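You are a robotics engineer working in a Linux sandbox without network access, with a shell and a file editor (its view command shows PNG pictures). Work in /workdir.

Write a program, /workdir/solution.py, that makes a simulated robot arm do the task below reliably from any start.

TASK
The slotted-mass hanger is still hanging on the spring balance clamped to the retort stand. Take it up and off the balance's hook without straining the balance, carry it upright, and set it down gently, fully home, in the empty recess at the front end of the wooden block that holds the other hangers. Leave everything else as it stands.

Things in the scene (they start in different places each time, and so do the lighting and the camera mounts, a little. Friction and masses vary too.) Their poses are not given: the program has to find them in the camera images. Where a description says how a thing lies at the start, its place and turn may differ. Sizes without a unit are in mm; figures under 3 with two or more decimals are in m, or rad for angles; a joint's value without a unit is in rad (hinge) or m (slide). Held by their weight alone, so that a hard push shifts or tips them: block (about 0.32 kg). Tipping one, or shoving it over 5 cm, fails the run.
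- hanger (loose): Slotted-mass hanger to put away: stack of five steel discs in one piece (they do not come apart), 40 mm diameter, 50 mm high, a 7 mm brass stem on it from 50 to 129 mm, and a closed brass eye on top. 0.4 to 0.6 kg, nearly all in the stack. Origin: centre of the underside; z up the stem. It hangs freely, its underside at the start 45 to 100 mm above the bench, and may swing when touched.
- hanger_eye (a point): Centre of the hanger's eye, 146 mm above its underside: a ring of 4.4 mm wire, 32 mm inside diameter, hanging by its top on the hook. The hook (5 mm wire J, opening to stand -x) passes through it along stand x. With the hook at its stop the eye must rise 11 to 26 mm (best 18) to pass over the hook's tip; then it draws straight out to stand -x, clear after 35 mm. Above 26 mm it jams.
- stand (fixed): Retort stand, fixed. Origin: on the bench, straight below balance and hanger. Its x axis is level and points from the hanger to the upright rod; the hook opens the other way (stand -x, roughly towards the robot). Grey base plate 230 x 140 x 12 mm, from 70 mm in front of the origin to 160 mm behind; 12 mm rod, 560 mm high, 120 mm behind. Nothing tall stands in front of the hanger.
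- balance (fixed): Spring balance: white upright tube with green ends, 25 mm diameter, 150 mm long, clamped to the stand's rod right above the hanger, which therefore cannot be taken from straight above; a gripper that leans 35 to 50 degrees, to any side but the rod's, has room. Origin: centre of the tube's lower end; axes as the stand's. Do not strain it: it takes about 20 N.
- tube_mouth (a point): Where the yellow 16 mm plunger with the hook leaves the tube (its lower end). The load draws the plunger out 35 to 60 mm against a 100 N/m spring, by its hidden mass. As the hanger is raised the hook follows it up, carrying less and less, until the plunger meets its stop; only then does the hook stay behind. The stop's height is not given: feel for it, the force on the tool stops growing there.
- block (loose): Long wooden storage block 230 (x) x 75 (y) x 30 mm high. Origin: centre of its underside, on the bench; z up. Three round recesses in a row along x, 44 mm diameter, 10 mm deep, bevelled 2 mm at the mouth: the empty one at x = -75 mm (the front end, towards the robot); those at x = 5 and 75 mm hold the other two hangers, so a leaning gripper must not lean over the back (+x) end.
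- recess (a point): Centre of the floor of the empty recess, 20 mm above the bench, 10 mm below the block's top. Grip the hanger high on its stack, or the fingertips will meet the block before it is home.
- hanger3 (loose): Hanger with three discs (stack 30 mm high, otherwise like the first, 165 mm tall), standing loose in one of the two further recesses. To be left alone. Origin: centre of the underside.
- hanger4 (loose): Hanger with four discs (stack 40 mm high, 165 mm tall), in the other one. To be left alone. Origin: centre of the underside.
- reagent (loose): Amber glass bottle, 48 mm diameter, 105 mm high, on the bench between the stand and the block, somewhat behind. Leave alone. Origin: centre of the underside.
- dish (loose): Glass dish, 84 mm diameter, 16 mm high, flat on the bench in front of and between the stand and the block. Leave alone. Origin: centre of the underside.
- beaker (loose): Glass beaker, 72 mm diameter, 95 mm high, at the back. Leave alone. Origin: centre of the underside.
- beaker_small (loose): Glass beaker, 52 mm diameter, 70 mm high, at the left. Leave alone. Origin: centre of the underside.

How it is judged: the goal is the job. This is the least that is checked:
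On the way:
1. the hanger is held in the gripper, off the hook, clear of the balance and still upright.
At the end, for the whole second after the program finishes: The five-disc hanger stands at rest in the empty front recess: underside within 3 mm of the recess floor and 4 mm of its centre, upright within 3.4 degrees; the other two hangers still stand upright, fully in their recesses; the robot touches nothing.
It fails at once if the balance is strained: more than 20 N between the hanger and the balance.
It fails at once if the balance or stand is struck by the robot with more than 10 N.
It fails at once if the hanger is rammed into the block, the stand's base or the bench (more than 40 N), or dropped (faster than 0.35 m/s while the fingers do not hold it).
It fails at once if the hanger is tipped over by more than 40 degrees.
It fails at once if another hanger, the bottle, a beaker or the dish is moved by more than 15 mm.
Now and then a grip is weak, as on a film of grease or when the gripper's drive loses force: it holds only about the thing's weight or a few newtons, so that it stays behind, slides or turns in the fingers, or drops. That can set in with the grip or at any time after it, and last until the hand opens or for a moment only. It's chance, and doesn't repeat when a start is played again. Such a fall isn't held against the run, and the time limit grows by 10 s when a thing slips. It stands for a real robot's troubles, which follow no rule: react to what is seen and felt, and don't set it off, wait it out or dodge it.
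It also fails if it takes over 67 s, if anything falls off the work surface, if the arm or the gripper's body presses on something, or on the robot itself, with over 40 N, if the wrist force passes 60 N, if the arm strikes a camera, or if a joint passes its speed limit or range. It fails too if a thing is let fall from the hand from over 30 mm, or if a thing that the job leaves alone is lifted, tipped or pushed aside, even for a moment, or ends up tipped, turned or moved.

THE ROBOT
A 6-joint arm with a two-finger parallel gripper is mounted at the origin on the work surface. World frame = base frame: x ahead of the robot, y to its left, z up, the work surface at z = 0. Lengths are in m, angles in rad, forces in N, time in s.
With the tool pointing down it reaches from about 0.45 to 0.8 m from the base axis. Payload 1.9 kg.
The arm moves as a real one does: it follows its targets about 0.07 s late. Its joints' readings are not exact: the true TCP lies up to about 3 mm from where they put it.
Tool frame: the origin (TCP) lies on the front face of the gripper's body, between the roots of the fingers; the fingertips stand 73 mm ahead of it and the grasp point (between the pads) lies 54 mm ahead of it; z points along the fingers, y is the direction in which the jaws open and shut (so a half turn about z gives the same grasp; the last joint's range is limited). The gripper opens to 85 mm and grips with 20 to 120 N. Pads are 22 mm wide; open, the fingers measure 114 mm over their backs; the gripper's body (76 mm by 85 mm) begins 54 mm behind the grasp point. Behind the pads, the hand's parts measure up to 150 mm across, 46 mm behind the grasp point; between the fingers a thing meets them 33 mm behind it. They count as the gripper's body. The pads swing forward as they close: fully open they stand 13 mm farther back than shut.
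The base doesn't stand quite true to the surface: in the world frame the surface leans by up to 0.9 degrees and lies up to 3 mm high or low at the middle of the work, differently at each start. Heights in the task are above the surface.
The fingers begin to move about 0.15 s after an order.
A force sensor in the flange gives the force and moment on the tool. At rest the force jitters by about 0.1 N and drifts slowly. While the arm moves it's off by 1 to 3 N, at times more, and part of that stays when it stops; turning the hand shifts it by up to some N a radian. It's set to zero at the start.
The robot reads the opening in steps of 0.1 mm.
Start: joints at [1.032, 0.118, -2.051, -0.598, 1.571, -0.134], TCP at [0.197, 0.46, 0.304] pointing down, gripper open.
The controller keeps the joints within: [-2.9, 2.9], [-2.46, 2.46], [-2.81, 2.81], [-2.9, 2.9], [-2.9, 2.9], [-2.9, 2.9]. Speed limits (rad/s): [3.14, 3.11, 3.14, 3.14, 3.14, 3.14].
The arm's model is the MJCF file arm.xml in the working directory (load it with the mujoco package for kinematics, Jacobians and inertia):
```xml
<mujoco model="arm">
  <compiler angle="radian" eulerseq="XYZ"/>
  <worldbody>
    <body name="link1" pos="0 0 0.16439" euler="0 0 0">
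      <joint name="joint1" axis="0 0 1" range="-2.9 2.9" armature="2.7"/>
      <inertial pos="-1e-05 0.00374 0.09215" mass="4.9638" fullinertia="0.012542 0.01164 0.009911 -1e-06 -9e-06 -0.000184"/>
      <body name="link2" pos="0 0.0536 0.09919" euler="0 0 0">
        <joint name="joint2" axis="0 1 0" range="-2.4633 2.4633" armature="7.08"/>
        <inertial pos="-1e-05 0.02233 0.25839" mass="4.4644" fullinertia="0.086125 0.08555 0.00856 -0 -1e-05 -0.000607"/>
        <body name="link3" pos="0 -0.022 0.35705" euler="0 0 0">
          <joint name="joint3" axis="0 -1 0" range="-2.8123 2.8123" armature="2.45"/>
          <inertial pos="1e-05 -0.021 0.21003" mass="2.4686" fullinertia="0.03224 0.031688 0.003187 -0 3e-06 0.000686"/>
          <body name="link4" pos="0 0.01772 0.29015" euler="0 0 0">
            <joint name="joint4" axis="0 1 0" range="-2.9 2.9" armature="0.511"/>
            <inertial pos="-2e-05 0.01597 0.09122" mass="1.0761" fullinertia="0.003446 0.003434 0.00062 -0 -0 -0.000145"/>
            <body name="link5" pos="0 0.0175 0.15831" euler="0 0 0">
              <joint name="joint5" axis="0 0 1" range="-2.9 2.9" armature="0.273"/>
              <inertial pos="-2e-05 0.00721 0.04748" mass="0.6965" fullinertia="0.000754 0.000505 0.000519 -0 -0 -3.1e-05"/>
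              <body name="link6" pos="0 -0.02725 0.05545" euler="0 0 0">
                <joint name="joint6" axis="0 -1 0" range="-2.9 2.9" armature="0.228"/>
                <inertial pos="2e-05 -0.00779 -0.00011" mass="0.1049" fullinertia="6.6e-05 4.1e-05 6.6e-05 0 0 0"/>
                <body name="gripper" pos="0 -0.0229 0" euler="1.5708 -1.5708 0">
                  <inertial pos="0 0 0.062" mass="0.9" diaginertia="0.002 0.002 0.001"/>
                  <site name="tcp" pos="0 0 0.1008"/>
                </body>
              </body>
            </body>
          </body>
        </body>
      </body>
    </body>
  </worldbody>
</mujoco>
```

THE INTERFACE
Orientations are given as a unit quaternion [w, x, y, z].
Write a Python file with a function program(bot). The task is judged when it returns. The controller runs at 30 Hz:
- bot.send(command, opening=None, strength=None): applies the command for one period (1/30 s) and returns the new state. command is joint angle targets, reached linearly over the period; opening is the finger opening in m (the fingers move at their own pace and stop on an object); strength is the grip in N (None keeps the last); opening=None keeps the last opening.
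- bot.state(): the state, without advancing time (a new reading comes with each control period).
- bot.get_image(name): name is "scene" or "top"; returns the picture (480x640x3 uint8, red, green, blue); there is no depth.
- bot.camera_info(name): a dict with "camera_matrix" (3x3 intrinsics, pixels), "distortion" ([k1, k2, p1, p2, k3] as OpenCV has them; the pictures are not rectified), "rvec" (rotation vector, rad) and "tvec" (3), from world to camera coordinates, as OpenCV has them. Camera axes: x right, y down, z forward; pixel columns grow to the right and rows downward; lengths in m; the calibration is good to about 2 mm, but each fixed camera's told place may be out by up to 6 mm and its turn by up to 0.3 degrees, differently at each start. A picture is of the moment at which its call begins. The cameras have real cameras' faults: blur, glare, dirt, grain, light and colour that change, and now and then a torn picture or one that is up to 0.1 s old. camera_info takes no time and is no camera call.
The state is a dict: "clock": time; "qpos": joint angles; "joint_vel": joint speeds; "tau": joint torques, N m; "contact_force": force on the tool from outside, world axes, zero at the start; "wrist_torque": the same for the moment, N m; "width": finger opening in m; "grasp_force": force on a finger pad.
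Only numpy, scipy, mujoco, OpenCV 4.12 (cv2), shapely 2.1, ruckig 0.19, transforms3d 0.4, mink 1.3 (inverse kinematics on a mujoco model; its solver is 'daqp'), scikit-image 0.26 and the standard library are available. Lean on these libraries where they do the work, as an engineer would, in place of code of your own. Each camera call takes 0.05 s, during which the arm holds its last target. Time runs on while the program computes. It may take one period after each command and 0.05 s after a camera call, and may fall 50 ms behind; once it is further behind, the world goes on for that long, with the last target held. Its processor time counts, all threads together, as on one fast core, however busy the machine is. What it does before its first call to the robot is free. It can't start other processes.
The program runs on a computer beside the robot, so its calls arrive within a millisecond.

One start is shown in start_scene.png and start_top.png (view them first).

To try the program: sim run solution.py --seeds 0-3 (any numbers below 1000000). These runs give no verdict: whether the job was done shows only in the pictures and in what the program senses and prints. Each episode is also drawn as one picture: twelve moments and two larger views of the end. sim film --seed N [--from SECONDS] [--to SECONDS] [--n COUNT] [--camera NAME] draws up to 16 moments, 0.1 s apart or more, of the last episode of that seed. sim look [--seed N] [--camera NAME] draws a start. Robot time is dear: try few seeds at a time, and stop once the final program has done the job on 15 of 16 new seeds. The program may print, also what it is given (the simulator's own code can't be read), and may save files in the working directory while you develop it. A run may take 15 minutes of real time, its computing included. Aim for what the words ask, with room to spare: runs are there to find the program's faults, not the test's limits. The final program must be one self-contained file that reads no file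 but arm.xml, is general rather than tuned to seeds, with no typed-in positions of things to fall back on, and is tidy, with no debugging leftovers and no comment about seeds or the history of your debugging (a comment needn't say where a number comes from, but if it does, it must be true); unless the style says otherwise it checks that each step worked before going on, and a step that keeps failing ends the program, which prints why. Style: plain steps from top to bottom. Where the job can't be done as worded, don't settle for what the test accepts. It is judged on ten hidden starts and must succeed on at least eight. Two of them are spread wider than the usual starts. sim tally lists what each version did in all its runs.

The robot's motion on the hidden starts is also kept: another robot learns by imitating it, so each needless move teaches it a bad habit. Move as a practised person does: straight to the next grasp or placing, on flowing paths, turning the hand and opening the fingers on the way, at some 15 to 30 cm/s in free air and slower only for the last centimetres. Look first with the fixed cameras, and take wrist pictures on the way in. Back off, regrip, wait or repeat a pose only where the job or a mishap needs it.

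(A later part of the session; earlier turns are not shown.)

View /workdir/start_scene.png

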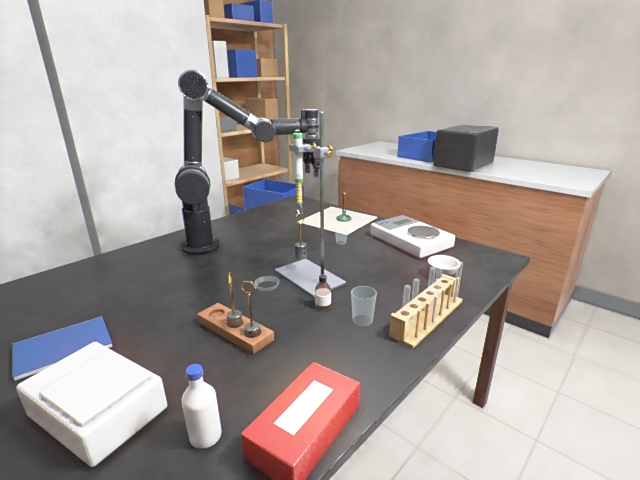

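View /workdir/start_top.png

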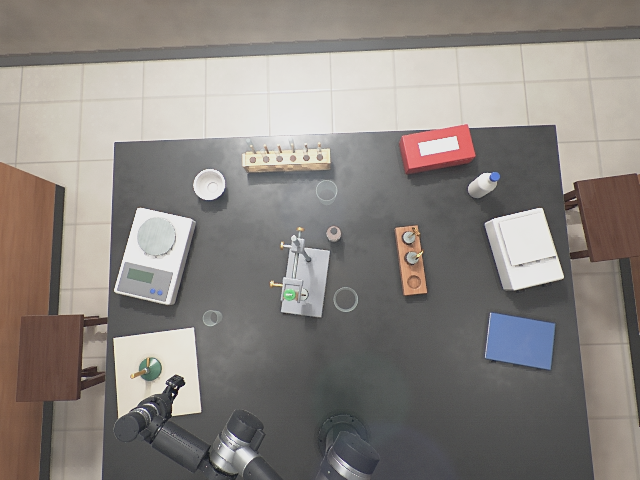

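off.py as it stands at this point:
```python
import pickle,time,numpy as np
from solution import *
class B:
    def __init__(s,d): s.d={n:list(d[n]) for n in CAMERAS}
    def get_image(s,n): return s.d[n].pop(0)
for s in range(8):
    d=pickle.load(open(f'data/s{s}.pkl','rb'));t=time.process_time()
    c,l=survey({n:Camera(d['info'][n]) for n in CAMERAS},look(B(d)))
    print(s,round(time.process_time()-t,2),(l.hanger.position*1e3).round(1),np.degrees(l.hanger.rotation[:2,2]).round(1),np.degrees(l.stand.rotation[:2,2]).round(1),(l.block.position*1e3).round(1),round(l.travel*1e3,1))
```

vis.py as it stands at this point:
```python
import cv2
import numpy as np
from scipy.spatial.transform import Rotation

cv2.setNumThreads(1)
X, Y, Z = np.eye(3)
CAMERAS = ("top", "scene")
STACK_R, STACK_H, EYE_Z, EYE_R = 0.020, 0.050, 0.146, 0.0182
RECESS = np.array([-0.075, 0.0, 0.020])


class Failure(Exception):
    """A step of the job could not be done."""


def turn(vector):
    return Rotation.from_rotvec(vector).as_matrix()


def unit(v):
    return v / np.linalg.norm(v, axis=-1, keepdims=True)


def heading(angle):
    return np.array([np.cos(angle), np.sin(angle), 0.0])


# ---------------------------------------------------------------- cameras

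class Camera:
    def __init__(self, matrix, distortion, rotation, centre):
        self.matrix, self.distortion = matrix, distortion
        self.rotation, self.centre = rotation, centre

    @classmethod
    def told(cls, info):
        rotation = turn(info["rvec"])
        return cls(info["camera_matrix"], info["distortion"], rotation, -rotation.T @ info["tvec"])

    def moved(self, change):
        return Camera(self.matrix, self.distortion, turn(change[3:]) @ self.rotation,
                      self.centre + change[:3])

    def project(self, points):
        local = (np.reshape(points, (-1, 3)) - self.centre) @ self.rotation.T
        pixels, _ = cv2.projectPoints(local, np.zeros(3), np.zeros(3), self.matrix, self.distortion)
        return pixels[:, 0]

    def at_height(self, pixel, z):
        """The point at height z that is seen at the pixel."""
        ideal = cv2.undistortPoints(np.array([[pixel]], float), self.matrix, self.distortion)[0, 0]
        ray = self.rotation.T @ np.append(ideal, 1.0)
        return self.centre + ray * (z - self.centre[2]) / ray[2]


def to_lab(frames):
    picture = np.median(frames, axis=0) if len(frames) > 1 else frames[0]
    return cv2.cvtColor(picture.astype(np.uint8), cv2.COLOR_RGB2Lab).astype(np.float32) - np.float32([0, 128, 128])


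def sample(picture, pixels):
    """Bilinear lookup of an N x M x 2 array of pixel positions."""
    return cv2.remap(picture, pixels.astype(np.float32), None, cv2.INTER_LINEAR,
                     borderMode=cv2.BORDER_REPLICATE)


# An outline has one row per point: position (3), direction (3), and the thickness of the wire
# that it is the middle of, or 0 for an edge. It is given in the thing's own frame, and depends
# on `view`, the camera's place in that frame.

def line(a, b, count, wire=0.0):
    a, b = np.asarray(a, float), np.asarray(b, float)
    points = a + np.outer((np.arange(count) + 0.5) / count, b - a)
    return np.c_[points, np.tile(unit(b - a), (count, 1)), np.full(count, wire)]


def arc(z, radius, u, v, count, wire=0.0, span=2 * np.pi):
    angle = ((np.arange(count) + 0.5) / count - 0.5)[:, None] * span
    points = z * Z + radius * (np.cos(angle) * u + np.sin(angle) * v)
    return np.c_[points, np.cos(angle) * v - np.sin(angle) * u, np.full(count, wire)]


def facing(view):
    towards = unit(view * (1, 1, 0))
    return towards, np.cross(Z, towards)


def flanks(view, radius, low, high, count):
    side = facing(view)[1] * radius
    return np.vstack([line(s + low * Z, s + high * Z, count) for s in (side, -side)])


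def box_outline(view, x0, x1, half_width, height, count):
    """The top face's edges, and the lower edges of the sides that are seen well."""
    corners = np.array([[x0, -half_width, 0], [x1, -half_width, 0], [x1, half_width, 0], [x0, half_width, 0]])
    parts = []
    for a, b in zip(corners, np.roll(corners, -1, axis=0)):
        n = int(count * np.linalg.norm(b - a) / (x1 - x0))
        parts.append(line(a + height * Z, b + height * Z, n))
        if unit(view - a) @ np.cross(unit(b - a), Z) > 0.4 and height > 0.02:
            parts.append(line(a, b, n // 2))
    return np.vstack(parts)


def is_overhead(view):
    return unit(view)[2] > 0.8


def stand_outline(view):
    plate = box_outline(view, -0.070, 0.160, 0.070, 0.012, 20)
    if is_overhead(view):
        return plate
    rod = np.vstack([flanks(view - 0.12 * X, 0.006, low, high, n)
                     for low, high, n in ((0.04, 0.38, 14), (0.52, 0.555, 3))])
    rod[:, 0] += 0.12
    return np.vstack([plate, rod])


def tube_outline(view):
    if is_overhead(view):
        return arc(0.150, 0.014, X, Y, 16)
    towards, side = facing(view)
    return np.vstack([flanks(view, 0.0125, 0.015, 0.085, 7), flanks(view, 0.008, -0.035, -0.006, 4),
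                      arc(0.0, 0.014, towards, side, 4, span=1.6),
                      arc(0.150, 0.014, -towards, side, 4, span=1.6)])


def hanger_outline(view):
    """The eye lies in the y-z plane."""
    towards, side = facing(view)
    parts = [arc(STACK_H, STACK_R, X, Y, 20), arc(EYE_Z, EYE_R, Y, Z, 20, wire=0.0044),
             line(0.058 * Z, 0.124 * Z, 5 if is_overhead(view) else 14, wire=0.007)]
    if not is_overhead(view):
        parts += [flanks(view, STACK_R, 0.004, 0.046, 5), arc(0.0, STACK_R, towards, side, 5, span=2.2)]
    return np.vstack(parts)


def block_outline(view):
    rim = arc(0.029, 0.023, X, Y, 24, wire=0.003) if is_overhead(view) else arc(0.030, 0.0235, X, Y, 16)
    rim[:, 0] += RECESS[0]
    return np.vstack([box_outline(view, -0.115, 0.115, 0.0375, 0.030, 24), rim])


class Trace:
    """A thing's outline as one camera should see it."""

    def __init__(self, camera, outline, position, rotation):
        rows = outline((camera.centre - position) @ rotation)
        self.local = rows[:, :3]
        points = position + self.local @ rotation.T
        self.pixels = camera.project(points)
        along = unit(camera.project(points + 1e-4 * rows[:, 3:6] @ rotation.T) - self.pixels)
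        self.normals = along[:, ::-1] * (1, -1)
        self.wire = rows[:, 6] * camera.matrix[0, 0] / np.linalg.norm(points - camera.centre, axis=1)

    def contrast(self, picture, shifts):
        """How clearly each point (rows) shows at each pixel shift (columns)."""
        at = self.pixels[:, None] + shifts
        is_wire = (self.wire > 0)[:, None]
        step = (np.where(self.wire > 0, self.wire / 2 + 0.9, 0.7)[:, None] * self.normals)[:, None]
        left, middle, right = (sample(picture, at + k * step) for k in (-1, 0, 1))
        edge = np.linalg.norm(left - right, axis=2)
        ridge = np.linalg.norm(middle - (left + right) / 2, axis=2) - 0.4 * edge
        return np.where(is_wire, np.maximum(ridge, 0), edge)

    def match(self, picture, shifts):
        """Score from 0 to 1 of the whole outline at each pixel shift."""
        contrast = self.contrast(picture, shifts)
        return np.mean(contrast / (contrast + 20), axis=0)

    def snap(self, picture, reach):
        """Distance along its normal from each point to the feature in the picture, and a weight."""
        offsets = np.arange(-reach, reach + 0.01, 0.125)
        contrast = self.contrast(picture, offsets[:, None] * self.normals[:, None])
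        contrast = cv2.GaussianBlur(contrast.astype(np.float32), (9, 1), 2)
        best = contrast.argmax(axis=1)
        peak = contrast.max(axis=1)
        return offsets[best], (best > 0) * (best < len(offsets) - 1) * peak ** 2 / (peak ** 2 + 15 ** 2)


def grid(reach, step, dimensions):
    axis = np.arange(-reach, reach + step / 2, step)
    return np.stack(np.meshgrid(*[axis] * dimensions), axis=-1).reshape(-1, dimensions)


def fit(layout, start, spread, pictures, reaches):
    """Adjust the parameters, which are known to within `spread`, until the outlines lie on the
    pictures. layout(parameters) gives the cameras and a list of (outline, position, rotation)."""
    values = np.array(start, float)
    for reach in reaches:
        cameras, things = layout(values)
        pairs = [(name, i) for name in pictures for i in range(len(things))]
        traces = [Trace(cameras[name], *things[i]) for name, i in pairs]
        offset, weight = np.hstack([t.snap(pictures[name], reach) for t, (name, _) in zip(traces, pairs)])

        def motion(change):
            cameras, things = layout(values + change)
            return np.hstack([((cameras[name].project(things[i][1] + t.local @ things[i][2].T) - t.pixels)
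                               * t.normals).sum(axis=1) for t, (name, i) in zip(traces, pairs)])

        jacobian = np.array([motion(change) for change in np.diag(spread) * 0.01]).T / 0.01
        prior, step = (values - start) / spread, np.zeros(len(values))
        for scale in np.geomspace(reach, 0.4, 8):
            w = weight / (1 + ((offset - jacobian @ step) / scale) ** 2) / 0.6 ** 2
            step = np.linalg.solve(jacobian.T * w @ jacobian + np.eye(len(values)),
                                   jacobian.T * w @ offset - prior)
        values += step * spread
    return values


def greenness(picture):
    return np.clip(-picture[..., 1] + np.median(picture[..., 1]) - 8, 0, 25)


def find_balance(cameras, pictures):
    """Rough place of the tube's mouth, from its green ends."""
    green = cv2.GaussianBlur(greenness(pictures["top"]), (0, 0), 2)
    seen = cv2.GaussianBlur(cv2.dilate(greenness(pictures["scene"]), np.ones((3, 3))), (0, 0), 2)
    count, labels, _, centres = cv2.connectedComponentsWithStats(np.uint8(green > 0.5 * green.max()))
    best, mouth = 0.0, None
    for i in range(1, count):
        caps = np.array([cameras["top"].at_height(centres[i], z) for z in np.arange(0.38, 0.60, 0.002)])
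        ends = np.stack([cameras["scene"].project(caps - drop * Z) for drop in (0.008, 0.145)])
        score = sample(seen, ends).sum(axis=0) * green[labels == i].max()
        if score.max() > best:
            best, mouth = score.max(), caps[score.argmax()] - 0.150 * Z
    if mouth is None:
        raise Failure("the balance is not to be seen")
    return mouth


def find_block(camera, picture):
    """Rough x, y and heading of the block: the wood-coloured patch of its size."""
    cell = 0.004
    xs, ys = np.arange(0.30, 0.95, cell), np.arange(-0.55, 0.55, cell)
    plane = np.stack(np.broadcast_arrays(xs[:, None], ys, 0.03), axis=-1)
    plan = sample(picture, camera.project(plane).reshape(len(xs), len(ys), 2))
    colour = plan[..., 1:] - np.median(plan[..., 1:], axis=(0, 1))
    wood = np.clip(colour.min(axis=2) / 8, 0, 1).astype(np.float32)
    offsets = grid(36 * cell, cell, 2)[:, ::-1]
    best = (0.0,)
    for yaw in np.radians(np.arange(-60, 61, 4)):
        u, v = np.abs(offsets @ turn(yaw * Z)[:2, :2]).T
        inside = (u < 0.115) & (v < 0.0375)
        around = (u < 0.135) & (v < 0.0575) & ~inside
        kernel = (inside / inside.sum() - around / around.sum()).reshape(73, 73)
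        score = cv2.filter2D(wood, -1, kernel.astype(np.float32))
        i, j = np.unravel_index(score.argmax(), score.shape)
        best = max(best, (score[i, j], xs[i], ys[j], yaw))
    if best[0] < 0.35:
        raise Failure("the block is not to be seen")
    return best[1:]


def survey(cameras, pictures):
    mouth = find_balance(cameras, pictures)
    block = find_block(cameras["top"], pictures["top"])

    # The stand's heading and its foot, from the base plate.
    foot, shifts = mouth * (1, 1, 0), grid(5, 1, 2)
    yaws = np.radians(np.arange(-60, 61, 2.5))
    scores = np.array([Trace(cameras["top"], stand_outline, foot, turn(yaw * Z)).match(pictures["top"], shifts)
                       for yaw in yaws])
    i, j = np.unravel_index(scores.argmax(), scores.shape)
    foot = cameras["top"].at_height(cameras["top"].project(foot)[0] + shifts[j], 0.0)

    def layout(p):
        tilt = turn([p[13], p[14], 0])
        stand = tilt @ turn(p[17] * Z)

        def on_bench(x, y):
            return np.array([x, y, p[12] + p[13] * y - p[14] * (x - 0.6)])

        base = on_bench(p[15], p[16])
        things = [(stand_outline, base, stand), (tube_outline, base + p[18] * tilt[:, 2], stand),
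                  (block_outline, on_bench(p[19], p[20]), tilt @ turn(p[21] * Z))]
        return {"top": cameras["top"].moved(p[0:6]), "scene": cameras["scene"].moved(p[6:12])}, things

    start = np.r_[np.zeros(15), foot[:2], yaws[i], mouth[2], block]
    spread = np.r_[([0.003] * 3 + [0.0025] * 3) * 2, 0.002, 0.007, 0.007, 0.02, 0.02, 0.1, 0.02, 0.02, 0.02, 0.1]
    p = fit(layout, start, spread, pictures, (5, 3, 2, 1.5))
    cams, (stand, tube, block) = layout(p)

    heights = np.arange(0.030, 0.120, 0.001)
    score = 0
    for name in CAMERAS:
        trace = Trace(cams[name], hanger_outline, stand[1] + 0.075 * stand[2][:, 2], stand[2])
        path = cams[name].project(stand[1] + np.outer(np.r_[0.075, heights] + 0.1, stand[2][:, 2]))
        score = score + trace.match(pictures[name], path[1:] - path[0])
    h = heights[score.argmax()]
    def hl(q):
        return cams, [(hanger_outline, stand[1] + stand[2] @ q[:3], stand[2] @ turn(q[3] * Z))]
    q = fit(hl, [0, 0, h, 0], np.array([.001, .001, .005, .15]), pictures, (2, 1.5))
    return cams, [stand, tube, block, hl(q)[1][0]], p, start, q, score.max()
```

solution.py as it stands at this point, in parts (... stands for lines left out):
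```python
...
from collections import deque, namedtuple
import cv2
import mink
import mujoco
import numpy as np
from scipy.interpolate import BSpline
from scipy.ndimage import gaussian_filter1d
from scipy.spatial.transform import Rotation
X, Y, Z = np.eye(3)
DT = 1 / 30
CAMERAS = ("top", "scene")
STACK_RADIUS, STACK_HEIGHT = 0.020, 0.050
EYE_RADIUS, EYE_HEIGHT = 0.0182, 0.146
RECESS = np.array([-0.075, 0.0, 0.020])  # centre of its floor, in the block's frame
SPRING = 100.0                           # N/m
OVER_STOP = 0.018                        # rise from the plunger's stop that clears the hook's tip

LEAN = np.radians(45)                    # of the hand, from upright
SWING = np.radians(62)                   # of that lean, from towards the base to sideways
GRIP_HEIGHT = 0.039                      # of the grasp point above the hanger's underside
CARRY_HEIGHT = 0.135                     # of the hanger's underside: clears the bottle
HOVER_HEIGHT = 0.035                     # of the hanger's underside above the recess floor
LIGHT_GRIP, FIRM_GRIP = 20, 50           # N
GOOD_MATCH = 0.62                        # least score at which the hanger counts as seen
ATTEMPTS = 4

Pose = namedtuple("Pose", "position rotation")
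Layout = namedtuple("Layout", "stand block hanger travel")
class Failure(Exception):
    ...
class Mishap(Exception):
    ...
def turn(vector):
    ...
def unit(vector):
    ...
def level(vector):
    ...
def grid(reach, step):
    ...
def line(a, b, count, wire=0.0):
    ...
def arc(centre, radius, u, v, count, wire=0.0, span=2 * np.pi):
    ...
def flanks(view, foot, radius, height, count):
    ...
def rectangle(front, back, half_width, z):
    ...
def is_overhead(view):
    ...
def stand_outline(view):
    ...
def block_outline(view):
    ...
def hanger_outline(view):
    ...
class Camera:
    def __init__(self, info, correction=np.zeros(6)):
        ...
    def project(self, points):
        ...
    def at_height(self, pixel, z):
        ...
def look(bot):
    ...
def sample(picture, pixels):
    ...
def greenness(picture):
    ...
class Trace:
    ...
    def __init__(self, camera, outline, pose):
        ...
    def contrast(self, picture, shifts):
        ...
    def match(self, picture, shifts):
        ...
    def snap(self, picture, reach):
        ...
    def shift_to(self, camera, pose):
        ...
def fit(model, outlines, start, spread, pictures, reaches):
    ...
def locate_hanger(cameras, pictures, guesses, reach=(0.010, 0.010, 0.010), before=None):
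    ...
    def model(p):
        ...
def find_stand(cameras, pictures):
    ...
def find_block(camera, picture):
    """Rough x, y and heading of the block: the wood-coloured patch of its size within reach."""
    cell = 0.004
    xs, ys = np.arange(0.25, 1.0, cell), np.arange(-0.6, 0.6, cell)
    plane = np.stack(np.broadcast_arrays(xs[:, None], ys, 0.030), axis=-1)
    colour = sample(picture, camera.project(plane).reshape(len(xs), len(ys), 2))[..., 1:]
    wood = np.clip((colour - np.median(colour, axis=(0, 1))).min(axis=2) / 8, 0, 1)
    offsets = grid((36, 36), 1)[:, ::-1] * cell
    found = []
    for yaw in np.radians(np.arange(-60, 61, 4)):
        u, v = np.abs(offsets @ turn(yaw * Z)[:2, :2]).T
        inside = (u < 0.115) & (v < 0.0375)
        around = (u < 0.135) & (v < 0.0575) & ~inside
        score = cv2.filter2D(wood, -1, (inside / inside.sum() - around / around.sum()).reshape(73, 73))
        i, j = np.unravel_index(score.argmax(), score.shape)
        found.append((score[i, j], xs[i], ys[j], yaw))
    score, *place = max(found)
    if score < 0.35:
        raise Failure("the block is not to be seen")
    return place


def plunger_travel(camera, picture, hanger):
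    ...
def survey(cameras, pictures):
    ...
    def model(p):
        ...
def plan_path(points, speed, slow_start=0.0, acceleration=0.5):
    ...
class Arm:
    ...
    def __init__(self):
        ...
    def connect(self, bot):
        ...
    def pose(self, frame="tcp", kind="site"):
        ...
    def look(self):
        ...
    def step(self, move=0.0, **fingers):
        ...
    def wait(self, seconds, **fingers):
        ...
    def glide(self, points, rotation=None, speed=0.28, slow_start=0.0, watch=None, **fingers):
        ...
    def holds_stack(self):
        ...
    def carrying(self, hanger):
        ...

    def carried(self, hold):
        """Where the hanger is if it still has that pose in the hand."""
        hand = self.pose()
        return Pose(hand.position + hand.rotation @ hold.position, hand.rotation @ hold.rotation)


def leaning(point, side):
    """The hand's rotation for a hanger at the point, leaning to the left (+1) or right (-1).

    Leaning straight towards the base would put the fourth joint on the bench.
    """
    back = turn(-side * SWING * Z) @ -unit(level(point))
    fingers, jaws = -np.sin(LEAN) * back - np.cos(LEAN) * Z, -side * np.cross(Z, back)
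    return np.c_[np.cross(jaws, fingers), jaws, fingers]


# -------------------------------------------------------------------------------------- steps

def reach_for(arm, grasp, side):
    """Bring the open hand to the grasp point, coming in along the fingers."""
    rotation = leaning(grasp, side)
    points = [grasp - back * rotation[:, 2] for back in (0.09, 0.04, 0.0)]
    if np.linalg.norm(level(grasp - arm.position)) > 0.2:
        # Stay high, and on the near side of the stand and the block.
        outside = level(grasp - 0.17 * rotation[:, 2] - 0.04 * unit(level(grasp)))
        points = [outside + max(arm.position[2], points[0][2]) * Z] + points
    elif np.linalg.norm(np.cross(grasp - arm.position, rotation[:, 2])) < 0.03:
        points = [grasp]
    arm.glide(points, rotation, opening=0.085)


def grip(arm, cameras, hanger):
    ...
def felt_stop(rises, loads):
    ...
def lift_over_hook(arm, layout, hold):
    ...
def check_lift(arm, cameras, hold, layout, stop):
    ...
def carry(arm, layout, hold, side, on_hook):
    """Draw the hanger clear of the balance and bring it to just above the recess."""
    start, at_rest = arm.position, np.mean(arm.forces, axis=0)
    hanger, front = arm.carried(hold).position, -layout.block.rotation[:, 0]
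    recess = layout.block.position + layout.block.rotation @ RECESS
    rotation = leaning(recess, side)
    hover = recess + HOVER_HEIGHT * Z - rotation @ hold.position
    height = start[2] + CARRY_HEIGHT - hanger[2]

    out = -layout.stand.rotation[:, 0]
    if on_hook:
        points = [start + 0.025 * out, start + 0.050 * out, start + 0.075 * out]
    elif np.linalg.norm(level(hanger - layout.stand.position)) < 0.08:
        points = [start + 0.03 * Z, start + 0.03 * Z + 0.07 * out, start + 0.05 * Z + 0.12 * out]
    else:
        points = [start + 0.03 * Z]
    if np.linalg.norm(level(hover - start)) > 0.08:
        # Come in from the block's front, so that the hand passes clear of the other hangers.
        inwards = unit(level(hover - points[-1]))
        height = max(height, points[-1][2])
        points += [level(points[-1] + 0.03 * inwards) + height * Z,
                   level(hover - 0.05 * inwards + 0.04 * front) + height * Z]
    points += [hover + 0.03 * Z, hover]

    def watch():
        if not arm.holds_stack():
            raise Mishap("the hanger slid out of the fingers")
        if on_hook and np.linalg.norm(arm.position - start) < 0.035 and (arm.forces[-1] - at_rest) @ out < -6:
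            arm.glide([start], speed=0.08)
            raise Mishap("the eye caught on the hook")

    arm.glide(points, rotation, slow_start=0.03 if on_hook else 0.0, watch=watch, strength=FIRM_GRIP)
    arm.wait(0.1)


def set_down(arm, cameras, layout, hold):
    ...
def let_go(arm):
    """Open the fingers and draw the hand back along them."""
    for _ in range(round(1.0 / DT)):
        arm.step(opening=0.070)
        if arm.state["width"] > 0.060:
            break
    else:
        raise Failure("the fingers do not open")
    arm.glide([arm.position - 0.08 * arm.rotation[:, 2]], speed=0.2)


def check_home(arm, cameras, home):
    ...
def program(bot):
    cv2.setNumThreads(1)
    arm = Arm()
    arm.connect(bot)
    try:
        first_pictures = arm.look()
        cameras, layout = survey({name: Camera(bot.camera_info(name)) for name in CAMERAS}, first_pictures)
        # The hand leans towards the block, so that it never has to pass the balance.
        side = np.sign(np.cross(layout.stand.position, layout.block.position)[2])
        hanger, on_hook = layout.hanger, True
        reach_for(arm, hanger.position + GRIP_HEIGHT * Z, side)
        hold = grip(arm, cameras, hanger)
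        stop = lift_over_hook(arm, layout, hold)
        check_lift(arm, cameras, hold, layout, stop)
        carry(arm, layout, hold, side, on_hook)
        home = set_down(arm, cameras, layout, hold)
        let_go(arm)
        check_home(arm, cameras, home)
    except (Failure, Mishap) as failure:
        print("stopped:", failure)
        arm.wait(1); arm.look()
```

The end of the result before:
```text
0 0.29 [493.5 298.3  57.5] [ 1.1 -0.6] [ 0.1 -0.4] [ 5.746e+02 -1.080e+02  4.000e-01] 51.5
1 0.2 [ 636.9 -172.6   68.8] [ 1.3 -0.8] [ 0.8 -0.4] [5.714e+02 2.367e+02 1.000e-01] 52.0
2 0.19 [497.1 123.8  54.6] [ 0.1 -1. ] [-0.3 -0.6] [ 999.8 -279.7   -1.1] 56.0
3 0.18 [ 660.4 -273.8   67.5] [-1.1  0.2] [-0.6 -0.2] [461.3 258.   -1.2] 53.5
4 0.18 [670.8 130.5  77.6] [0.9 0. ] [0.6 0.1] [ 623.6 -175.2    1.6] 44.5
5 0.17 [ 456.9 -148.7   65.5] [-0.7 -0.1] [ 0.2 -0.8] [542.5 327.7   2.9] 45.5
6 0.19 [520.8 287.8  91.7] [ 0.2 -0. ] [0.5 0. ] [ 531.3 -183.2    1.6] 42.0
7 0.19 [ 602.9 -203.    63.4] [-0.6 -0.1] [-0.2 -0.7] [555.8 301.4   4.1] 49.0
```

```bash
cd /workdir; python - <<'E'
s=open('solution.py').read()
s=s.replace("""    offsets = grid((36, 36), 1)[:, ::-1] * cell
""","""    offsets = grid((36, 36), 1)[:, ::-1] * cell
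    reachable = np.abs(np.linalg.norm(plane, axis=2) - 0.63) < 0.25
""").replace("""        score = cv2.filter2D(wood, -1, (inside / inside.sum() - around / around.sum()).reshape(73, 73))
""","""        kernel = (inside / inside.sum() - around / around.sum()).reshape(73, 73)
        score = cv2.filter2D(wood, -1, kernel) * reachable
""").replace("np.arange(0.25, 1.0, cell), np.arange(-0.6, 0.6, cell)","np.arange(0.2, 1.05, cell), np.arange(-0.7, 0.7, cell)")
open('solution.py','w').write(s)
E
OMP_NUM_THREADS=1 python off.py
cat > clr.py <<'E'
import numpy as np,mujoco,collections,sys
import solution as S
from solution import *
x=open('arm.xml').read()
def add(after,g):
    global x; i=x.index(after); j=x.index('/>',i)+2; x=x[:j]+g+x[j:]
add('name="joint2"','<geom name="upper" type="capsule" fromto="0 .03 0 0 .03 .357" size=".055"/>')
add('name="joint3"','<geom name="fore" type="capsule" fromto="0 -.03 0 0 -.03 .29" size=".045"/>')
add('name="joint4"','<geom name="j4" type="cylinder" fromto="0 -.08 0 0 .07 0" size=".05"/><geom name="l4" type="capsule" fromto="0 .0175 0 0 .0175 .16" size=".04"/>')
add('name="joint6"','<geom name="wrist" type="cylinder" fromto="0 -.023 0 0 .085 0" size=".042"/>')
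add('name="tcp"','<geom name="body" type="box" pos="0 0 .05" size=".038 .0425 .051"/><geom name="knuck" type="box" pos="0 0 .108" size=".019 .075 .013"/><geom name="f1" type="box" pos="0 .05 .14" size=".014 .008 .034"/><geom name="f2" type="box" pos="0 -.05 .14" size=".014 .008 .034"/>')
x=x.replace('</worldbody>','''<geom name="bench" type="plane" size="2 2 1"/>
<body mocap="true"><geom name="rod" type="cylinder" fromto=".12 0 0 .12 0 .56" size=".006"/><geom name="tube" type="cylinder" fromto="0 0 .27 0 0 .5" size=".016"/><geom name="clamp" type="box" pos=".06 0 .44" size=".09 .06 .02"/></body>
<body mocap="true"><geom name="h3" type="cylinder" fromto=".005 0 .145 .005 0 .185" size=".02"/><geom name="h3s" type="cylinder" fromto=".005 0 0 .005 0 .06" size=".02"/><geom name="h4" type="cylinder" fromto=".075 0 0 .075 0 .185" size=".02"/></body>
<body mocap="true"><geom name="bottle" type="cylinder" fromto="0 0 0 0 0 .105" size=".024"/></body>
<body mocap="true"><geom name="H" type="cylinder" fromto="0 0 0 0 0 .165" size=".02"/></body></worldbody>''')
m=mujoco.MjModel.from_xml_string(x);d=mujoco.MjData(m)
class Bot:
    def __init__(s): s.q=np.array([1.032, 0.118, -2.051, -0.598, 1.571, -0.134]);s.Q=[]
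    def state(s): return dict(qpos=s.q,contact_force=np.zeros(3),width=.04)
    def send(s,q,**k): s.q=q.copy();s.Q.append(s.q);return s.state()
rng=np.random.default_rng(0);W=collections.defaultdict(lambda:(9,));T=[];V=[]
for it in range(150):
    sd=rng.choice([-1,1]);sp=np.array([rng.uniform(.43,.72),-sd*rng.uniform(.1,.35),0]);bp=np.array([rng.uniform(.44,.70),sd*rng.uniform(.1,.35),0])
    sy,by=rng.uniform(-.5,.5,2);h=rng.uniform(.045,.1)
    while True:
        bo=np.array([rng.uniform(.6,.74),rng.uniform(-.06,.06),0])
        if np.linalg.norm(bo-sp)>.12 and np.linalg.norm(bo-bp+.075*turn(by*Z)[:,0])>.11:break
    L=Layout(Pose(sp,turn(sy*Z)),Pose(bp,turn(by*Z)),Pose(sp+h*Z,turn(sy*Z)),.05)
    b=Bot();a=Arm();a.connect(b);desc=np.round([*sp[:2],sy,*bp[:2],by,h,*bo[:2]],2).tolist()
    try:
        reach_for(a,L.hanger.position+GRIP_HEIGHT*Z,sd);n1=len(b.Q);hold=a.carrying(L.hanger)
        a.glide([a.position+.068*Z]);n2=len(b.Q);carry(a,L,hold,sd,True);n3=len(b.Q);a.glide([a.position-.035*Z]);n4=len(b.Q);a.glide([a.position-.08*a.rotation[:,2]])
    except Failure as e: print(e,desc,len(b.Q));continue
    T.append((n1/30,(n3-n2)/30));Q=np.array(b.Q);V.append([np.abs(np.diff(Q,axis=0)).max()*30,np.abs(np.diff(Q,2,axis=0)).max()*900,*np.abs(Q).max(0)])
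    d.mocap_pos[:3]=sp,bp,bo;d.mocap_quat[0]=[np.cos(sy/2),0,0,np.sin(sy/2)];d.mocap_quat[1]=[np.cos(by/2),0,0,np.sin(by/2)]
    for i in range(0,len(Q),2):
        d.qpos[:]=Q[i];mujoco.mj_kinematics(m,d);R=d.site_xmat[0].reshape(3,3)
        d.mocap_pos[3]=L.hanger.position if i<n1 else d.site_xpos[0]+.054*R[:,2]-.039*Z;mujoco.mj_kinematics(m,d)
        ph='reach' if i<n1 else 'lift' if i<n2 else 'carry' if i<n3 else 'place'
        prs=[(r,o) for r in 'upper fore j4 l4 wrist body knuck f1 f2'.split() for o in 'bench rod tube clamp h3 h3s h4 bottle'.split()]
        if ph=='carry': prs+=[('H',o) for o in('h3','h4','bottle','rod')]
        if ph=='reach': prs+=[(o,'H') for o in('f1','f2','wrist','l4')]
        for r,o in prs:
            dist=mujoco.mj_geomDistance(m,d,m.geom(r).id,m.geom(o).id,.1,None)
            if dist!=0: W[ph,r,o]=min(W[ph,r,o],(dist,desc))
for k,v in sorted(W.items(),key=lambda kv:kv[1][0]):
    if v[0]<.03: print(k,round(v[0]*1e3),v[1])
print(np.min(T,0),np.max(T,0),np.max(V,0))
E
python clr.py
```

```text
0 0.38 [493.3 298.4  57.4] [ 1.1 -0.6] [ 0.1 -0.4] [ 5.745e+02 -1.080e+02  4.000e-01] 53.0
1 0.27 [ 636.8 -172.6   68.8] [ 1.3 -0.8] [ 0.8 -0.4] [5.713e+02 2.366e+02 1.000e-01] 52.0
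2 0.28 [499.7 121.8  55. ] [-0.2 -1. ] [-0.3 -0.6] [ 553.5 -295.2   -2.6] 54.5
3 0.28 [ 660.4 -273.8   67.6] [-1.1  0.2] [-0.6 -0.2] [461.4 258.   -1.3] 53.5
4 0.28 [670.8 130.5  77.6] [ 1.  -0.1] [0.5 0.1] [ 623.6 -175.2    1.6] 45.0
5 0.27 [ 457.  -148.7   65.4] [-0.7 -0.1] [ 0.2 -0.8] [542.5 327.7   2.9] 45.0
6 0.26 [520.7 287.9  91.8] [ 0.2 -0.1] [0.5 0. ] [ 531.2 -183.2    1.6] 42.0
7 0.27 [ 602.8 -203.    63.5] [-0.6 -0.2] [-0.2 -0.7] [555.6 301.5   4.1] 49.0
the way leads out of the arm's reach [0.47, -0.32, -0.07, 0.46, 0.2, -0.01, 0.1, 0.71, -0.02] 196
the way leads out of the arm's reach [0.56, 0.25, -0.5, 0.45, -0.18, -0.02, 0.08, 0.61, -0.03] 178
the way leads out of the arm's reach [0.5, 0.31, -0.37, 0.49, -0.22, -0.19, 0.07, 0.7, -0.02] 171
the way leads out of the arm's reach [0.43, -0.3, 0.09, 0.44, 0.25, -0.39, 0.08, 0.71, 0.0] 189
the way leads out of the arm's reach [0.5, 0.12, -0.42, 0.45, -0.16, -0.35, 0.05, 0.65, -0.03] 169
('carry', 'f1', 'h3') -27 [0.69, 0.12, -0.1, 0.44, -0.17, 0.47, 0.05, 0.71, -0.0]
('carry', 'body', 'tube') -16 [0.47, -0.35, 0.31, 0.68, 0.17, -0.41, 0.1, 0.71, -0.04]
('carry', 'knuck', 'h3') -7 [0.69, 0.12, -0.1, 0.44, -0.17, 0.47, 0.05, 0.71, -0.0]
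('lift', 'body', 'tube') -5 [0.7, 0.21, -0.07, 0.69, -0.22, 0.12, 0.1, 0.73, -0.0]
('carry', 'knuck', 'h4') -3 [0.69, 0.12, -0.1, 0.44, -0.17, 0.47, 0.05, 0.71, -0.0]
('place', 'f1', 'h3s') -3 [0.44, 0.26, 0.26, 0.69, -0.12, -0.27, 0.09, 0.74, 0.01]
('carry', 'f1', 'h4') 0 [0.69, 0.12, -0.1, 0.44, -0.17, 0.47, 0.05, 0.71, -0.0]
('carry', 'body', 'h3') 4 [0.69, 0.12, -0.1, 0.44, -0.17, 0.47, 0.05, 0.71, -0.0]
('reach', 'f1', 'H') 8 [0.44, 0.24, -0.12, 0.66, -0.12, -0.34, 0.07, 0.6, 0.04]
('carry', 'H', 'h3') 8 [0.69, 0.12, -0.1, 0.44, -0.17, 0.47, 0.05, 0.71, -0.0]
('carry', 'knuck', 'tube') 11 [0.62, 0.33, -0.12, 0.46, -0.31, -0.17, 0.1, 0.71, -0.0]
('carry', 'f1', 'h3s') 11 [0.51, -0.24, -0.47, 0.61, 0.15, 0.49, 0.09, 0.64, -0.03]
('reach', 'body', 'bottle') 13 [0.69, 0.12, -0.1, 0.44, -0.17, 0.47, 0.05, 0.71, -0.0]
('lift', 'body', 'bottle') 13 [0.69, 0.12, -0.1, 0.44, -0.17, 0.47, 0.05, 0.71, -0.0]
('lift', 'knuck', 'tube') 14 [0.7, 0.21, -0.07, 0.69, -0.22, 0.12, 0.1, 0.73, -0.0]
('reach', 'knuck', 'tube') 15 [0.44, 0.24, -0.12, 0.66, -0.12, -0.34, 0.07, 0.6, 0.04]
('place', 'knuck', 'h3') 15 [0.51, -0.24, -0.47, 0.61, 0.15, 0.49, 0.09, 0.64, -0.03]
('carry', 'f1', 'tube') 19 [0.62, 0.33, -0.12, 0.46, -0.31, -0.17, 0.1, 0.71, -0.0]
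('reach', 'f2', 'H') 22 [0.45, 0.18, 0.4, 0.68, -0.22, -0.04, 0.09, 0.67, 0.03]
('reach', 'knuck', 'bottle') 24 [0.62, 0.14, 0.44, 0.65, -0.27, 0.13, 0.06, 0.68, 0.03]
('lift', 'knuck', 'bottle') 24 [0.62, 0.14, 0.44, 0.65, -0.27, 0.13, 0.06, 0.68, 0.03]
('place', 'f1', 'h3') 24 [0.51, -0.24, -0.47, 0.61, 0.15, 0.49, 0.09, 0.64, -0.03]
('place', 'body', 'h3') 25 [0.51, -0.24, -0.47, 0.61, 0.15, 0.49, 0.09, 0.64, -0.03]
('lift', 'knuck', 'rod') 25 [0.45, 0.31, -0.36, 0.55, -0.2, -0.39, 0.07, 0.68, 0.0]
('reach', 'knuck', 'rod') 25 [0.45, 0.31, -0.36, 0.55, -0.2, -0.39, 0.07, 0.68, 0.0]
('carry', 'knuck', 'rod') 26 [0.45, 0.31, -0.36, 0.55, -0.2, -0.39, 0.07, 0.68, 0.0]
('carry', 'body', 'h4') 26 [0.69, 0.12, -0.1, 0.44, -0.17, 0.47, 0.05, 0.71, -0.0]
('reach', 'f1', 'tube') 27 [0.44, 0.24, -0.12, 0.66, -0.12, -0.34, 0.07, 0.6, 0.04]
('reach', 'body', 'clamp') 28 [0.45, 0.31, -0.36, 0.55, -0.2, -0.39, 0.07, 0.68, 0.0]
('reach', 'f1', 'h3') 29 [0.68, -0.11, -0.05, 0.53, 0.14, 0.3, 0.06, 0.61, -0.01]
[2.6        2.53333333] [4.33333333 4.13333333] [ 2.39810362 28.88190933  1.2972211   1.22690767  2.8123      2.9
  2.35619533  2.56905935]
```

```bash
cd /workdir; cat > rc.py <<'E'
import solution as S
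from solution import *
from clr0 import Bot
for side in(1,-1):
  for sw in(55,62,70,78):
    S.SWING=np.radians(sw);out=[]
    for z in(.06,.18,.23):
      for dr in(-1,1):
        b=Bot();a=Arm();a.connect(b);p=np.array([.55,0,z]);a.glide([p],leaning(p,side))
        while True:
            a.step(dr*.002*X)
            q=b.q
            if abs(q[2])>2.75 or abs(q[3])>2.83 or abs(q[2])<.3:break
        out.append(round(a.position[0],3))
    print(side,sw,*out)
E
sed -n '/^class Bot/,/def send/p' clr.py | sed '1i import numpy as np' > clr0.py; python rc.py
```

```text
1 55 0.4 0.888 0.404 0.906 0.402 0.908
1 62 0.366 0.884 0.396 0.9 0.386 0.9
1 70 0.352 0.878 0.378 0.888 0.352 0.886
1 78 0.35 0.868 0.346 0.874 0.274 0.868
-1 55 0.404 0.904 0.416 0.918 0.366 0.918
Traceback (most recent call last):
  File "/workdir/rc.py", line 11, in <module>
    a.step(dr*.002*X)
    ~~~~~~^^^^^^^^^^^
  File "/workdir/solution.py", line 401, in step
    raise Failure("the way leads out of the arm's reach")
solution.Failure: the way leads out of the arm's reach
```

```bash
cd /workdir; python - <<'E'
s=open('solution.py').read()
s=s.replace("""SWING = np.radians(62)                   # of that lean, from towards the base to sideways
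""","")
s=s.replace('''    Leaning straight towards the base would put the fourth joint on the bench.
    """
    back = turn(-side * SWING * Z) @ -unit(level(point))
''','''    Leaning straight towards the base would put the fourth joint on the bench, and close to the
    base the lean has to be still more to the side, or the elbow meets its limit.
    """
    swing = np.radians(np.interp(np.linalg.norm(level(point)), (0.45, 0.56), (74, 60)))
    back = turn(-side * swing * Z) @ -unit(level(point))
''')
s=s.replace("points = [start + 0.025 * out, start + 0.050 * out, start + 0.075 * out]","points = [start + 0.022 * out, start + 0.044 * out, start + 0.062 * out]")
a=s.index("        # Come in from the block's front");b=s.index("    points += [hover + 0.03 * Z, hover]")
s=s[:a]+'''        # Get round to the block's front first, so that the hand passes clear of the other hangers.
        height, away = max(height, points[-1][2]), level(points[-1] - hover)
        aside = away - (away @ front) * front
        for point in (hover + 0.7 * aside + max(away @ front, 0.02) * front,
                      hover + 0.05 * unit(aside) + 0.035 * front):
            points.append(unit(level(point)) * max(np.linalg.norm(level(point)), NEAREST) + height * Z)
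'''+s[b:]
s=s.replace("HOVER_HEIGHT = 0.035 ","NEAREST = 0.42                           # to the base's axis that the hanger is carried\nHOVER_HEIGHT = 0.035 ")
open('solution.py','w').write(s)
s=open('clr.py').read()
s=s.replace("    sy,by=","    if min(np.linalg.norm(sp),np.linalg.norm(bp)-.07)<.45: continue\n    sy,by=").replace("range(150)","range(300)")
s=s.replace('<geom name="tube" type="cylinder" fromto="0 0 .27 0 0 .5" size=".016"/>','').replace('<body mocap="true"><geom name="H" type="cylinder" fromto="0 0 0 0 0 .165" size=".02"/></body>','<body mocap="true"><geom name="H" type="cylinder" fromto="0 0 0 0 0 .165" size=".02"/></body><body mocap="true"><geom name="tube" type="cylinder" fromto="0 0 .205 0 0 .42" size=".016"/></body>').replace("d.mocap_pos[:3]=sp,bp,bo;","d.mocap_pos[:3]=sp,bp,bo;d.mocap_pos[4]=sp+h*Z;")
s=s.replace("        if ph=='reach'","        if ph=='carry' and np.linalg.norm((d.mocap_pos[3]-sp)[:2])>.046: prs+=[('H','tube')]\n        if ph=='reach'")
s=s.replace("def send(s,q,**k): s.q","def send(s,q,**k): s.q")
open('clr.py','w').write(s)
E
python clr.py
```

```text
the way leads out of the arm's reach [0.5, 0.33, -0.35, 0.44, -0.35, -0.27, 0.09, 0.71, 0.0] 168
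('reach', 'f1', 'H') -7 [0.44, 0.14, 0.06, 0.67, -0.3, -0.28, 0.08, 0.6, 0.03]
('place', 'f1', 'h3s') -3 [0.65, -0.22, 0.17, 0.66, 0.1, 0.27, 0.06, 0.72, -0.06]
('carry', 'knuck', 'h3') -2 [0.5, 0.14, 0.06, 0.59, -0.12, -0.48, 0.07, 0.66, -0.05]
('reach', 'knuck', 'tube') 0 [0.44, 0.14, 0.06, 0.67, -0.3, -0.28, 0.08, 0.6, 0.03]
('carry', 'body', 'tube') 5 [0.45, 0.19, -0.46, 0.58, -0.21, -0.31, 0.1, 0.62, 0.04]
('carry', 'f1', 'h3') 7 [0.55, 0.26, -0.0, 0.48, -0.2, -0.0, 0.09, 0.67, -0.02]
('carry', 'H', 'tube') 10 [0.6, 0.14, -0.16, 0.7, -0.28, 0.42, 0.08, 0.65, -0.02]
('place', 'knuck', 'h3') 10 [0.5, 0.14, 0.06, 0.59, -0.12, -0.48, 0.07, 0.66, -0.05]
('carry', 'f1', 'h3s') 11 [0.5, 0.14, 0.06, 0.59, -0.12, -0.48, 0.07, 0.66, -0.05]
('reach', 'f1', 'tube') 13 [0.44, 0.2, 0.18, 0.57, -0.31, -0.15, 0.06, 0.61, -0.02]
('reach', 'wrist', 'clamp') 19 [0.43, 0.22, -0.27, 0.56, -0.21, 0.21, 0.09, 0.66, 0.05]
('lift', 'body', 'tube') 20 [0.47, 0.11, -0.14, 0.61, -0.15, 0.42, 0.05, 0.72, -0.01]
('place', 'f1', 'h3') 20 [0.5, 0.14, 0.06, 0.59, -0.12, -0.48, 0.07, 0.66, -0.05]
('reach', 'knuck', 'bottle') 21 [0.62, 0.11, 0.4, 0.55, -0.27, 0.45, 0.07, 0.71, 0.02]
('lift', 'knuck', 'bottle') 22 [0.62, 0.11, 0.4, 0.55, -0.27, 0.45, 0.07, 0.71, 0.02]
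('reach', 'f2', 'H') 22 [0.47, -0.16, 0.12, 0.68, 0.33, 0.41, 0.06, 0.61, -0.02]
('reach', 'body', 'tube') 22 [0.44, 0.14, 0.06, 0.67, -0.3, -0.28, 0.08, 0.6, 0.03]
('place', 'body', 'h3') 23 [0.5, 0.14, 0.06, 0.59, -0.12, -0.48, 0.07, 0.66, -0.05]
('carry', 'body', 'h3') 23 [0.5, 0.14, 0.06, 0.59, -0.12, -0.48, 0.07, 0.66, -0.05]
('reach', 'knuck', 'rod') 25 [0.48, 0.26, -0.49, 0.49, -0.19, 0.41, 0.09, 0.61, 0.02]
('lift', 'knuck', 'rod') 25 [0.48, 0.26, -0.49, 0.49, -0.19, 0.41, 0.09, 0.61, 0.02]
('carry', 'knuck', 'rod') 25 [0.48, 0.26, -0.49, 0.49, -0.19, 0.41, 0.09, 0.61, 0.02]
('reach', 'body', 'clamp') 25 [0.43, 0.22, -0.27, 0.56, -0.21, 0.21, 0.09, 0.66, 0.05]
('place', 'knuck', 'h3s') 26 [0.5, 0.14, 0.06, 0.59, -0.12, -0.48, 0.07, 0.66, -0.05]
('reach', 'body', 'bottle') 27 [0.68, -0.11, -0.05, 0.53, 0.14, 0.3, 0.06, 0.61, -0.01]
('lift', 'body', 'bottle') 27 [0.68, -0.11, -0.05, 0.53, 0.14, 0.3, 0.06, 0.61, -0.01]
('reach', 'f1', 'h3') 29 [0.68, -0.11, -0.05, 0.53, 0.14, 0.3, 0.06, 0.61, -0.01]
('carry', 'H', 'bottle') 30 [0.71, 0.12, 0.36, 0.64, -0.16, -0.49, 0.06, 0.66, -0.01]
[2.56666667 2.26666667] [4.33333333 4.1       ] [ 1.91364115 32.05026924  1.27950481  1.23594082  2.8123      2.74254062
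  2.35619471  2.44899343]
```

```bash
cd /workdir; python - <<'E'
s=open('solution.py').read()
a=s.index("def leaning(");b=s.index("    fingers, jaws =")
s=s[:a]+'''def leaning(point, side, front):
    """The hand's rotation for a hanger at the point, leaning to the left (+1) or right (-1).

    It leans 55 degrees round from the free side, `front`, as far as the arm allows: nearer towards
    the base the fourth joint would meet the bench, or the elbow its limit.
    """
    inwards = -unit(level(point))
    swing = 55 + side * np.degrees(np.arctan2(np.cross(front, inwards)[2], front @ inwards))
    least = np.interp(np.linalg.norm(level(point)), (0.44, 0.52), (72, 56))
    back = turn(-side * np.radians(np.clip(swing, least, 75)) * Z) @ inwards
'''+s[b:]
s=s.replace("leaning(recess, side)","leaning(recess, side, front)")
a=s.index("def reach_for(");b=s.index("    elif np.linalg.norm(np.cross(grasp")
s=s[:a]+'''def reach_for(arm, grasp, rotation):
    """Bring the open hand to the grasp point, coming in along the fingers."""
    points = [grasp - back * rotation[:, 2] for back in (0.09, 0.04, 0.0)]
    if np.linalg.norm(level(grasp - arm.position)) > 0.2:
        # Stay high, and pass well in front of the balance.
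        height, inwards = max(arm.position[2], points[0][2]), -unit(level(grasp))
        points.insert(0, level(grasp - 0.17 * rotation[:, 2] + 0.04 * inwards) + height * Z)
        if np.cross(inwards, arm.position - grasp)[2] * np.cross(inwards, points[0] - grasp)[2] < 0:
            way = unit(level(points[0] - arm.position))
            points.insert(0, level(grasp) + 0.18 * unit(inwards - (inwards @ way) * way) + height * Z)
'''+s[b:]
s=s.replace("reach_for(arm, hanger.position + GRIP_HEIGHT * Z, side)","grasp = hanger.position + GRIP_HEIGHT * Z\n        reach_for(arm, grasp, leaning(grasp, side, -layout.stand.rotation[:, 0]))")
s=s.replace('''        for point in (hover + 0.7 * aside + max(away @ front, 0.02) * front,
                      hover + 0.05 * unit(aside) + 0.035 * front):
''','''        ahead = max(away @ front, 0.03) * front
        for point in (hover + 0.75 * aside + ahead, hover + 0.45 * aside + (ahead + 0.03 * front) / 2,
                      hover + 0.04 * unit(aside) + 0.025 * front):
''').replace("NEAREST = 0.42 ","NEAREST = 0.43 ")
s=s.replace("opening=0.070","opening=0.056").replace('["width"] > 0.060','["width"] > 0.053')
open('solution.py','w').write(s)
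s=open('clr.py').read()
s=s.replace("reach_for(a,L.hanger.position+GRIP_HEIGHT*Z,sd)","reach_for(a,L.hanger.position+GRIP_HEIGHT*Z,leaning(sp,sd,-L.stand.rotation[:,0]))")
s=s.replace("        d.qpos[:]=Q[i];","        w=.05 if i<n1 else .028 if i<n4 else .036;m.geom('f1').pos[1]=w;m.geom('f2').pos[1]=-w;m.geom('knuck').size[1]=.075 if i<n1 else .069\n        d.qpos[:]=Q[i];").replace("range(300)","range(500)")
open('clr.py','w').write(s)
E
python clr.py
```

```text
('carry', 'knuck', 'h3') 6 [0.62, 0.13, 0.45, 0.53, -0.17, -0.5, 0.06, 0.74, -0.02]
('carry', 'body', 'tube') 8 [0.5, 0.29, -0.46, 0.64, -0.27, -0.06, 0.06, 0.61, -0.04]
('carry', 'H', 'tube') 10 [0.59, 0.2, -0.1, 0.63, -0.33, -0.12, 0.07, 0.63, -0.04]
('place', 'f1', 'h3s') 10 [0.68, -0.23, -0.28, 0.63, 0.17, 0.35, 0.08, 0.62, -0.02]
('place', 'knuck', 'h3') 16 [0.54, 0.15, 0.28, 0.62, -0.1, -0.49, 0.08, 0.68, -0.05]
('reach', 'knuck', 'bottle') 17 [0.58, 0.12, 0.22, 0.67, -0.16, -0.47, 0.05, 0.65, 0.01]
('lift', 'body', 'tube') 20 [0.44, 0.14, 0.06, 0.67, -0.3, -0.28, 0.08, 0.6, 0.03]
('lift', 'knuck', 'bottle') 22 [0.58, 0.12, 0.22, 0.67, -0.16, -0.47, 0.05, 0.65, 0.01]
('carry', 'f1', 'h3') 22 [0.55, 0.26, -0.0, 0.48, -0.2, -0.0, 0.09, 0.67, -0.02]
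('reach', 'f1', 'H') 22 [0.62, -0.15, -0.48, 0.56, 0.35, -0.13, 0.06, 0.66, 0.04]
('reach', 'f2', 'H') 22 [0.46, 0.13, 0.35, 0.64, -0.22, -0.12, 0.08, 0.64, -0.01]
('reach', 'body', 'bottle') 25 [0.65, 0.19, 0.18, 0.66, -0.2, -0.06, 0.05, 0.67, 0.06]
('lift', 'body', 'bottle') 26 [0.65, 0.19, 0.18, 0.66, -0.2, -0.06, 0.05, 0.67, 0.06]
('place', 'body', 'h3') 26 [0.54, 0.15, 0.28, 0.62, -0.1, -0.49, 0.08, 0.68, -0.05]
('carry', 'body', 'h3') 26 [0.54, 0.15, 0.28, 0.62, -0.1, -0.49, 0.08, 0.68, -0.05]
('carry', 'f1', 'h3s') 26 [0.54, 0.15, 0.28, 0.62, -0.1, -0.49, 0.08, 0.68, -0.05]
('reach', 'f1', 'h3') 29 [0.68, -0.11, -0.05, 0.53, 0.14, 0.3, 0.06, 0.61, -0.01]
('reach', 'knuck', 'rod') 30 [0.48, 0.26, -0.49, 0.49, -0.19, 0.41, 0.09, 0.61, 0.02]
('carry', 'H', 'bottle') 30 [0.64, 0.34, 0.37, 0.65, -0.21, -0.18, 0.05, 0.6, 0.04]
[2.7 2.3] [4.33333333 4.23333333] [ 2.1148821  11.09462666  1.2769223   1.25345929  2.8123      2.62691018
  2.35621053  2.50759696]
```

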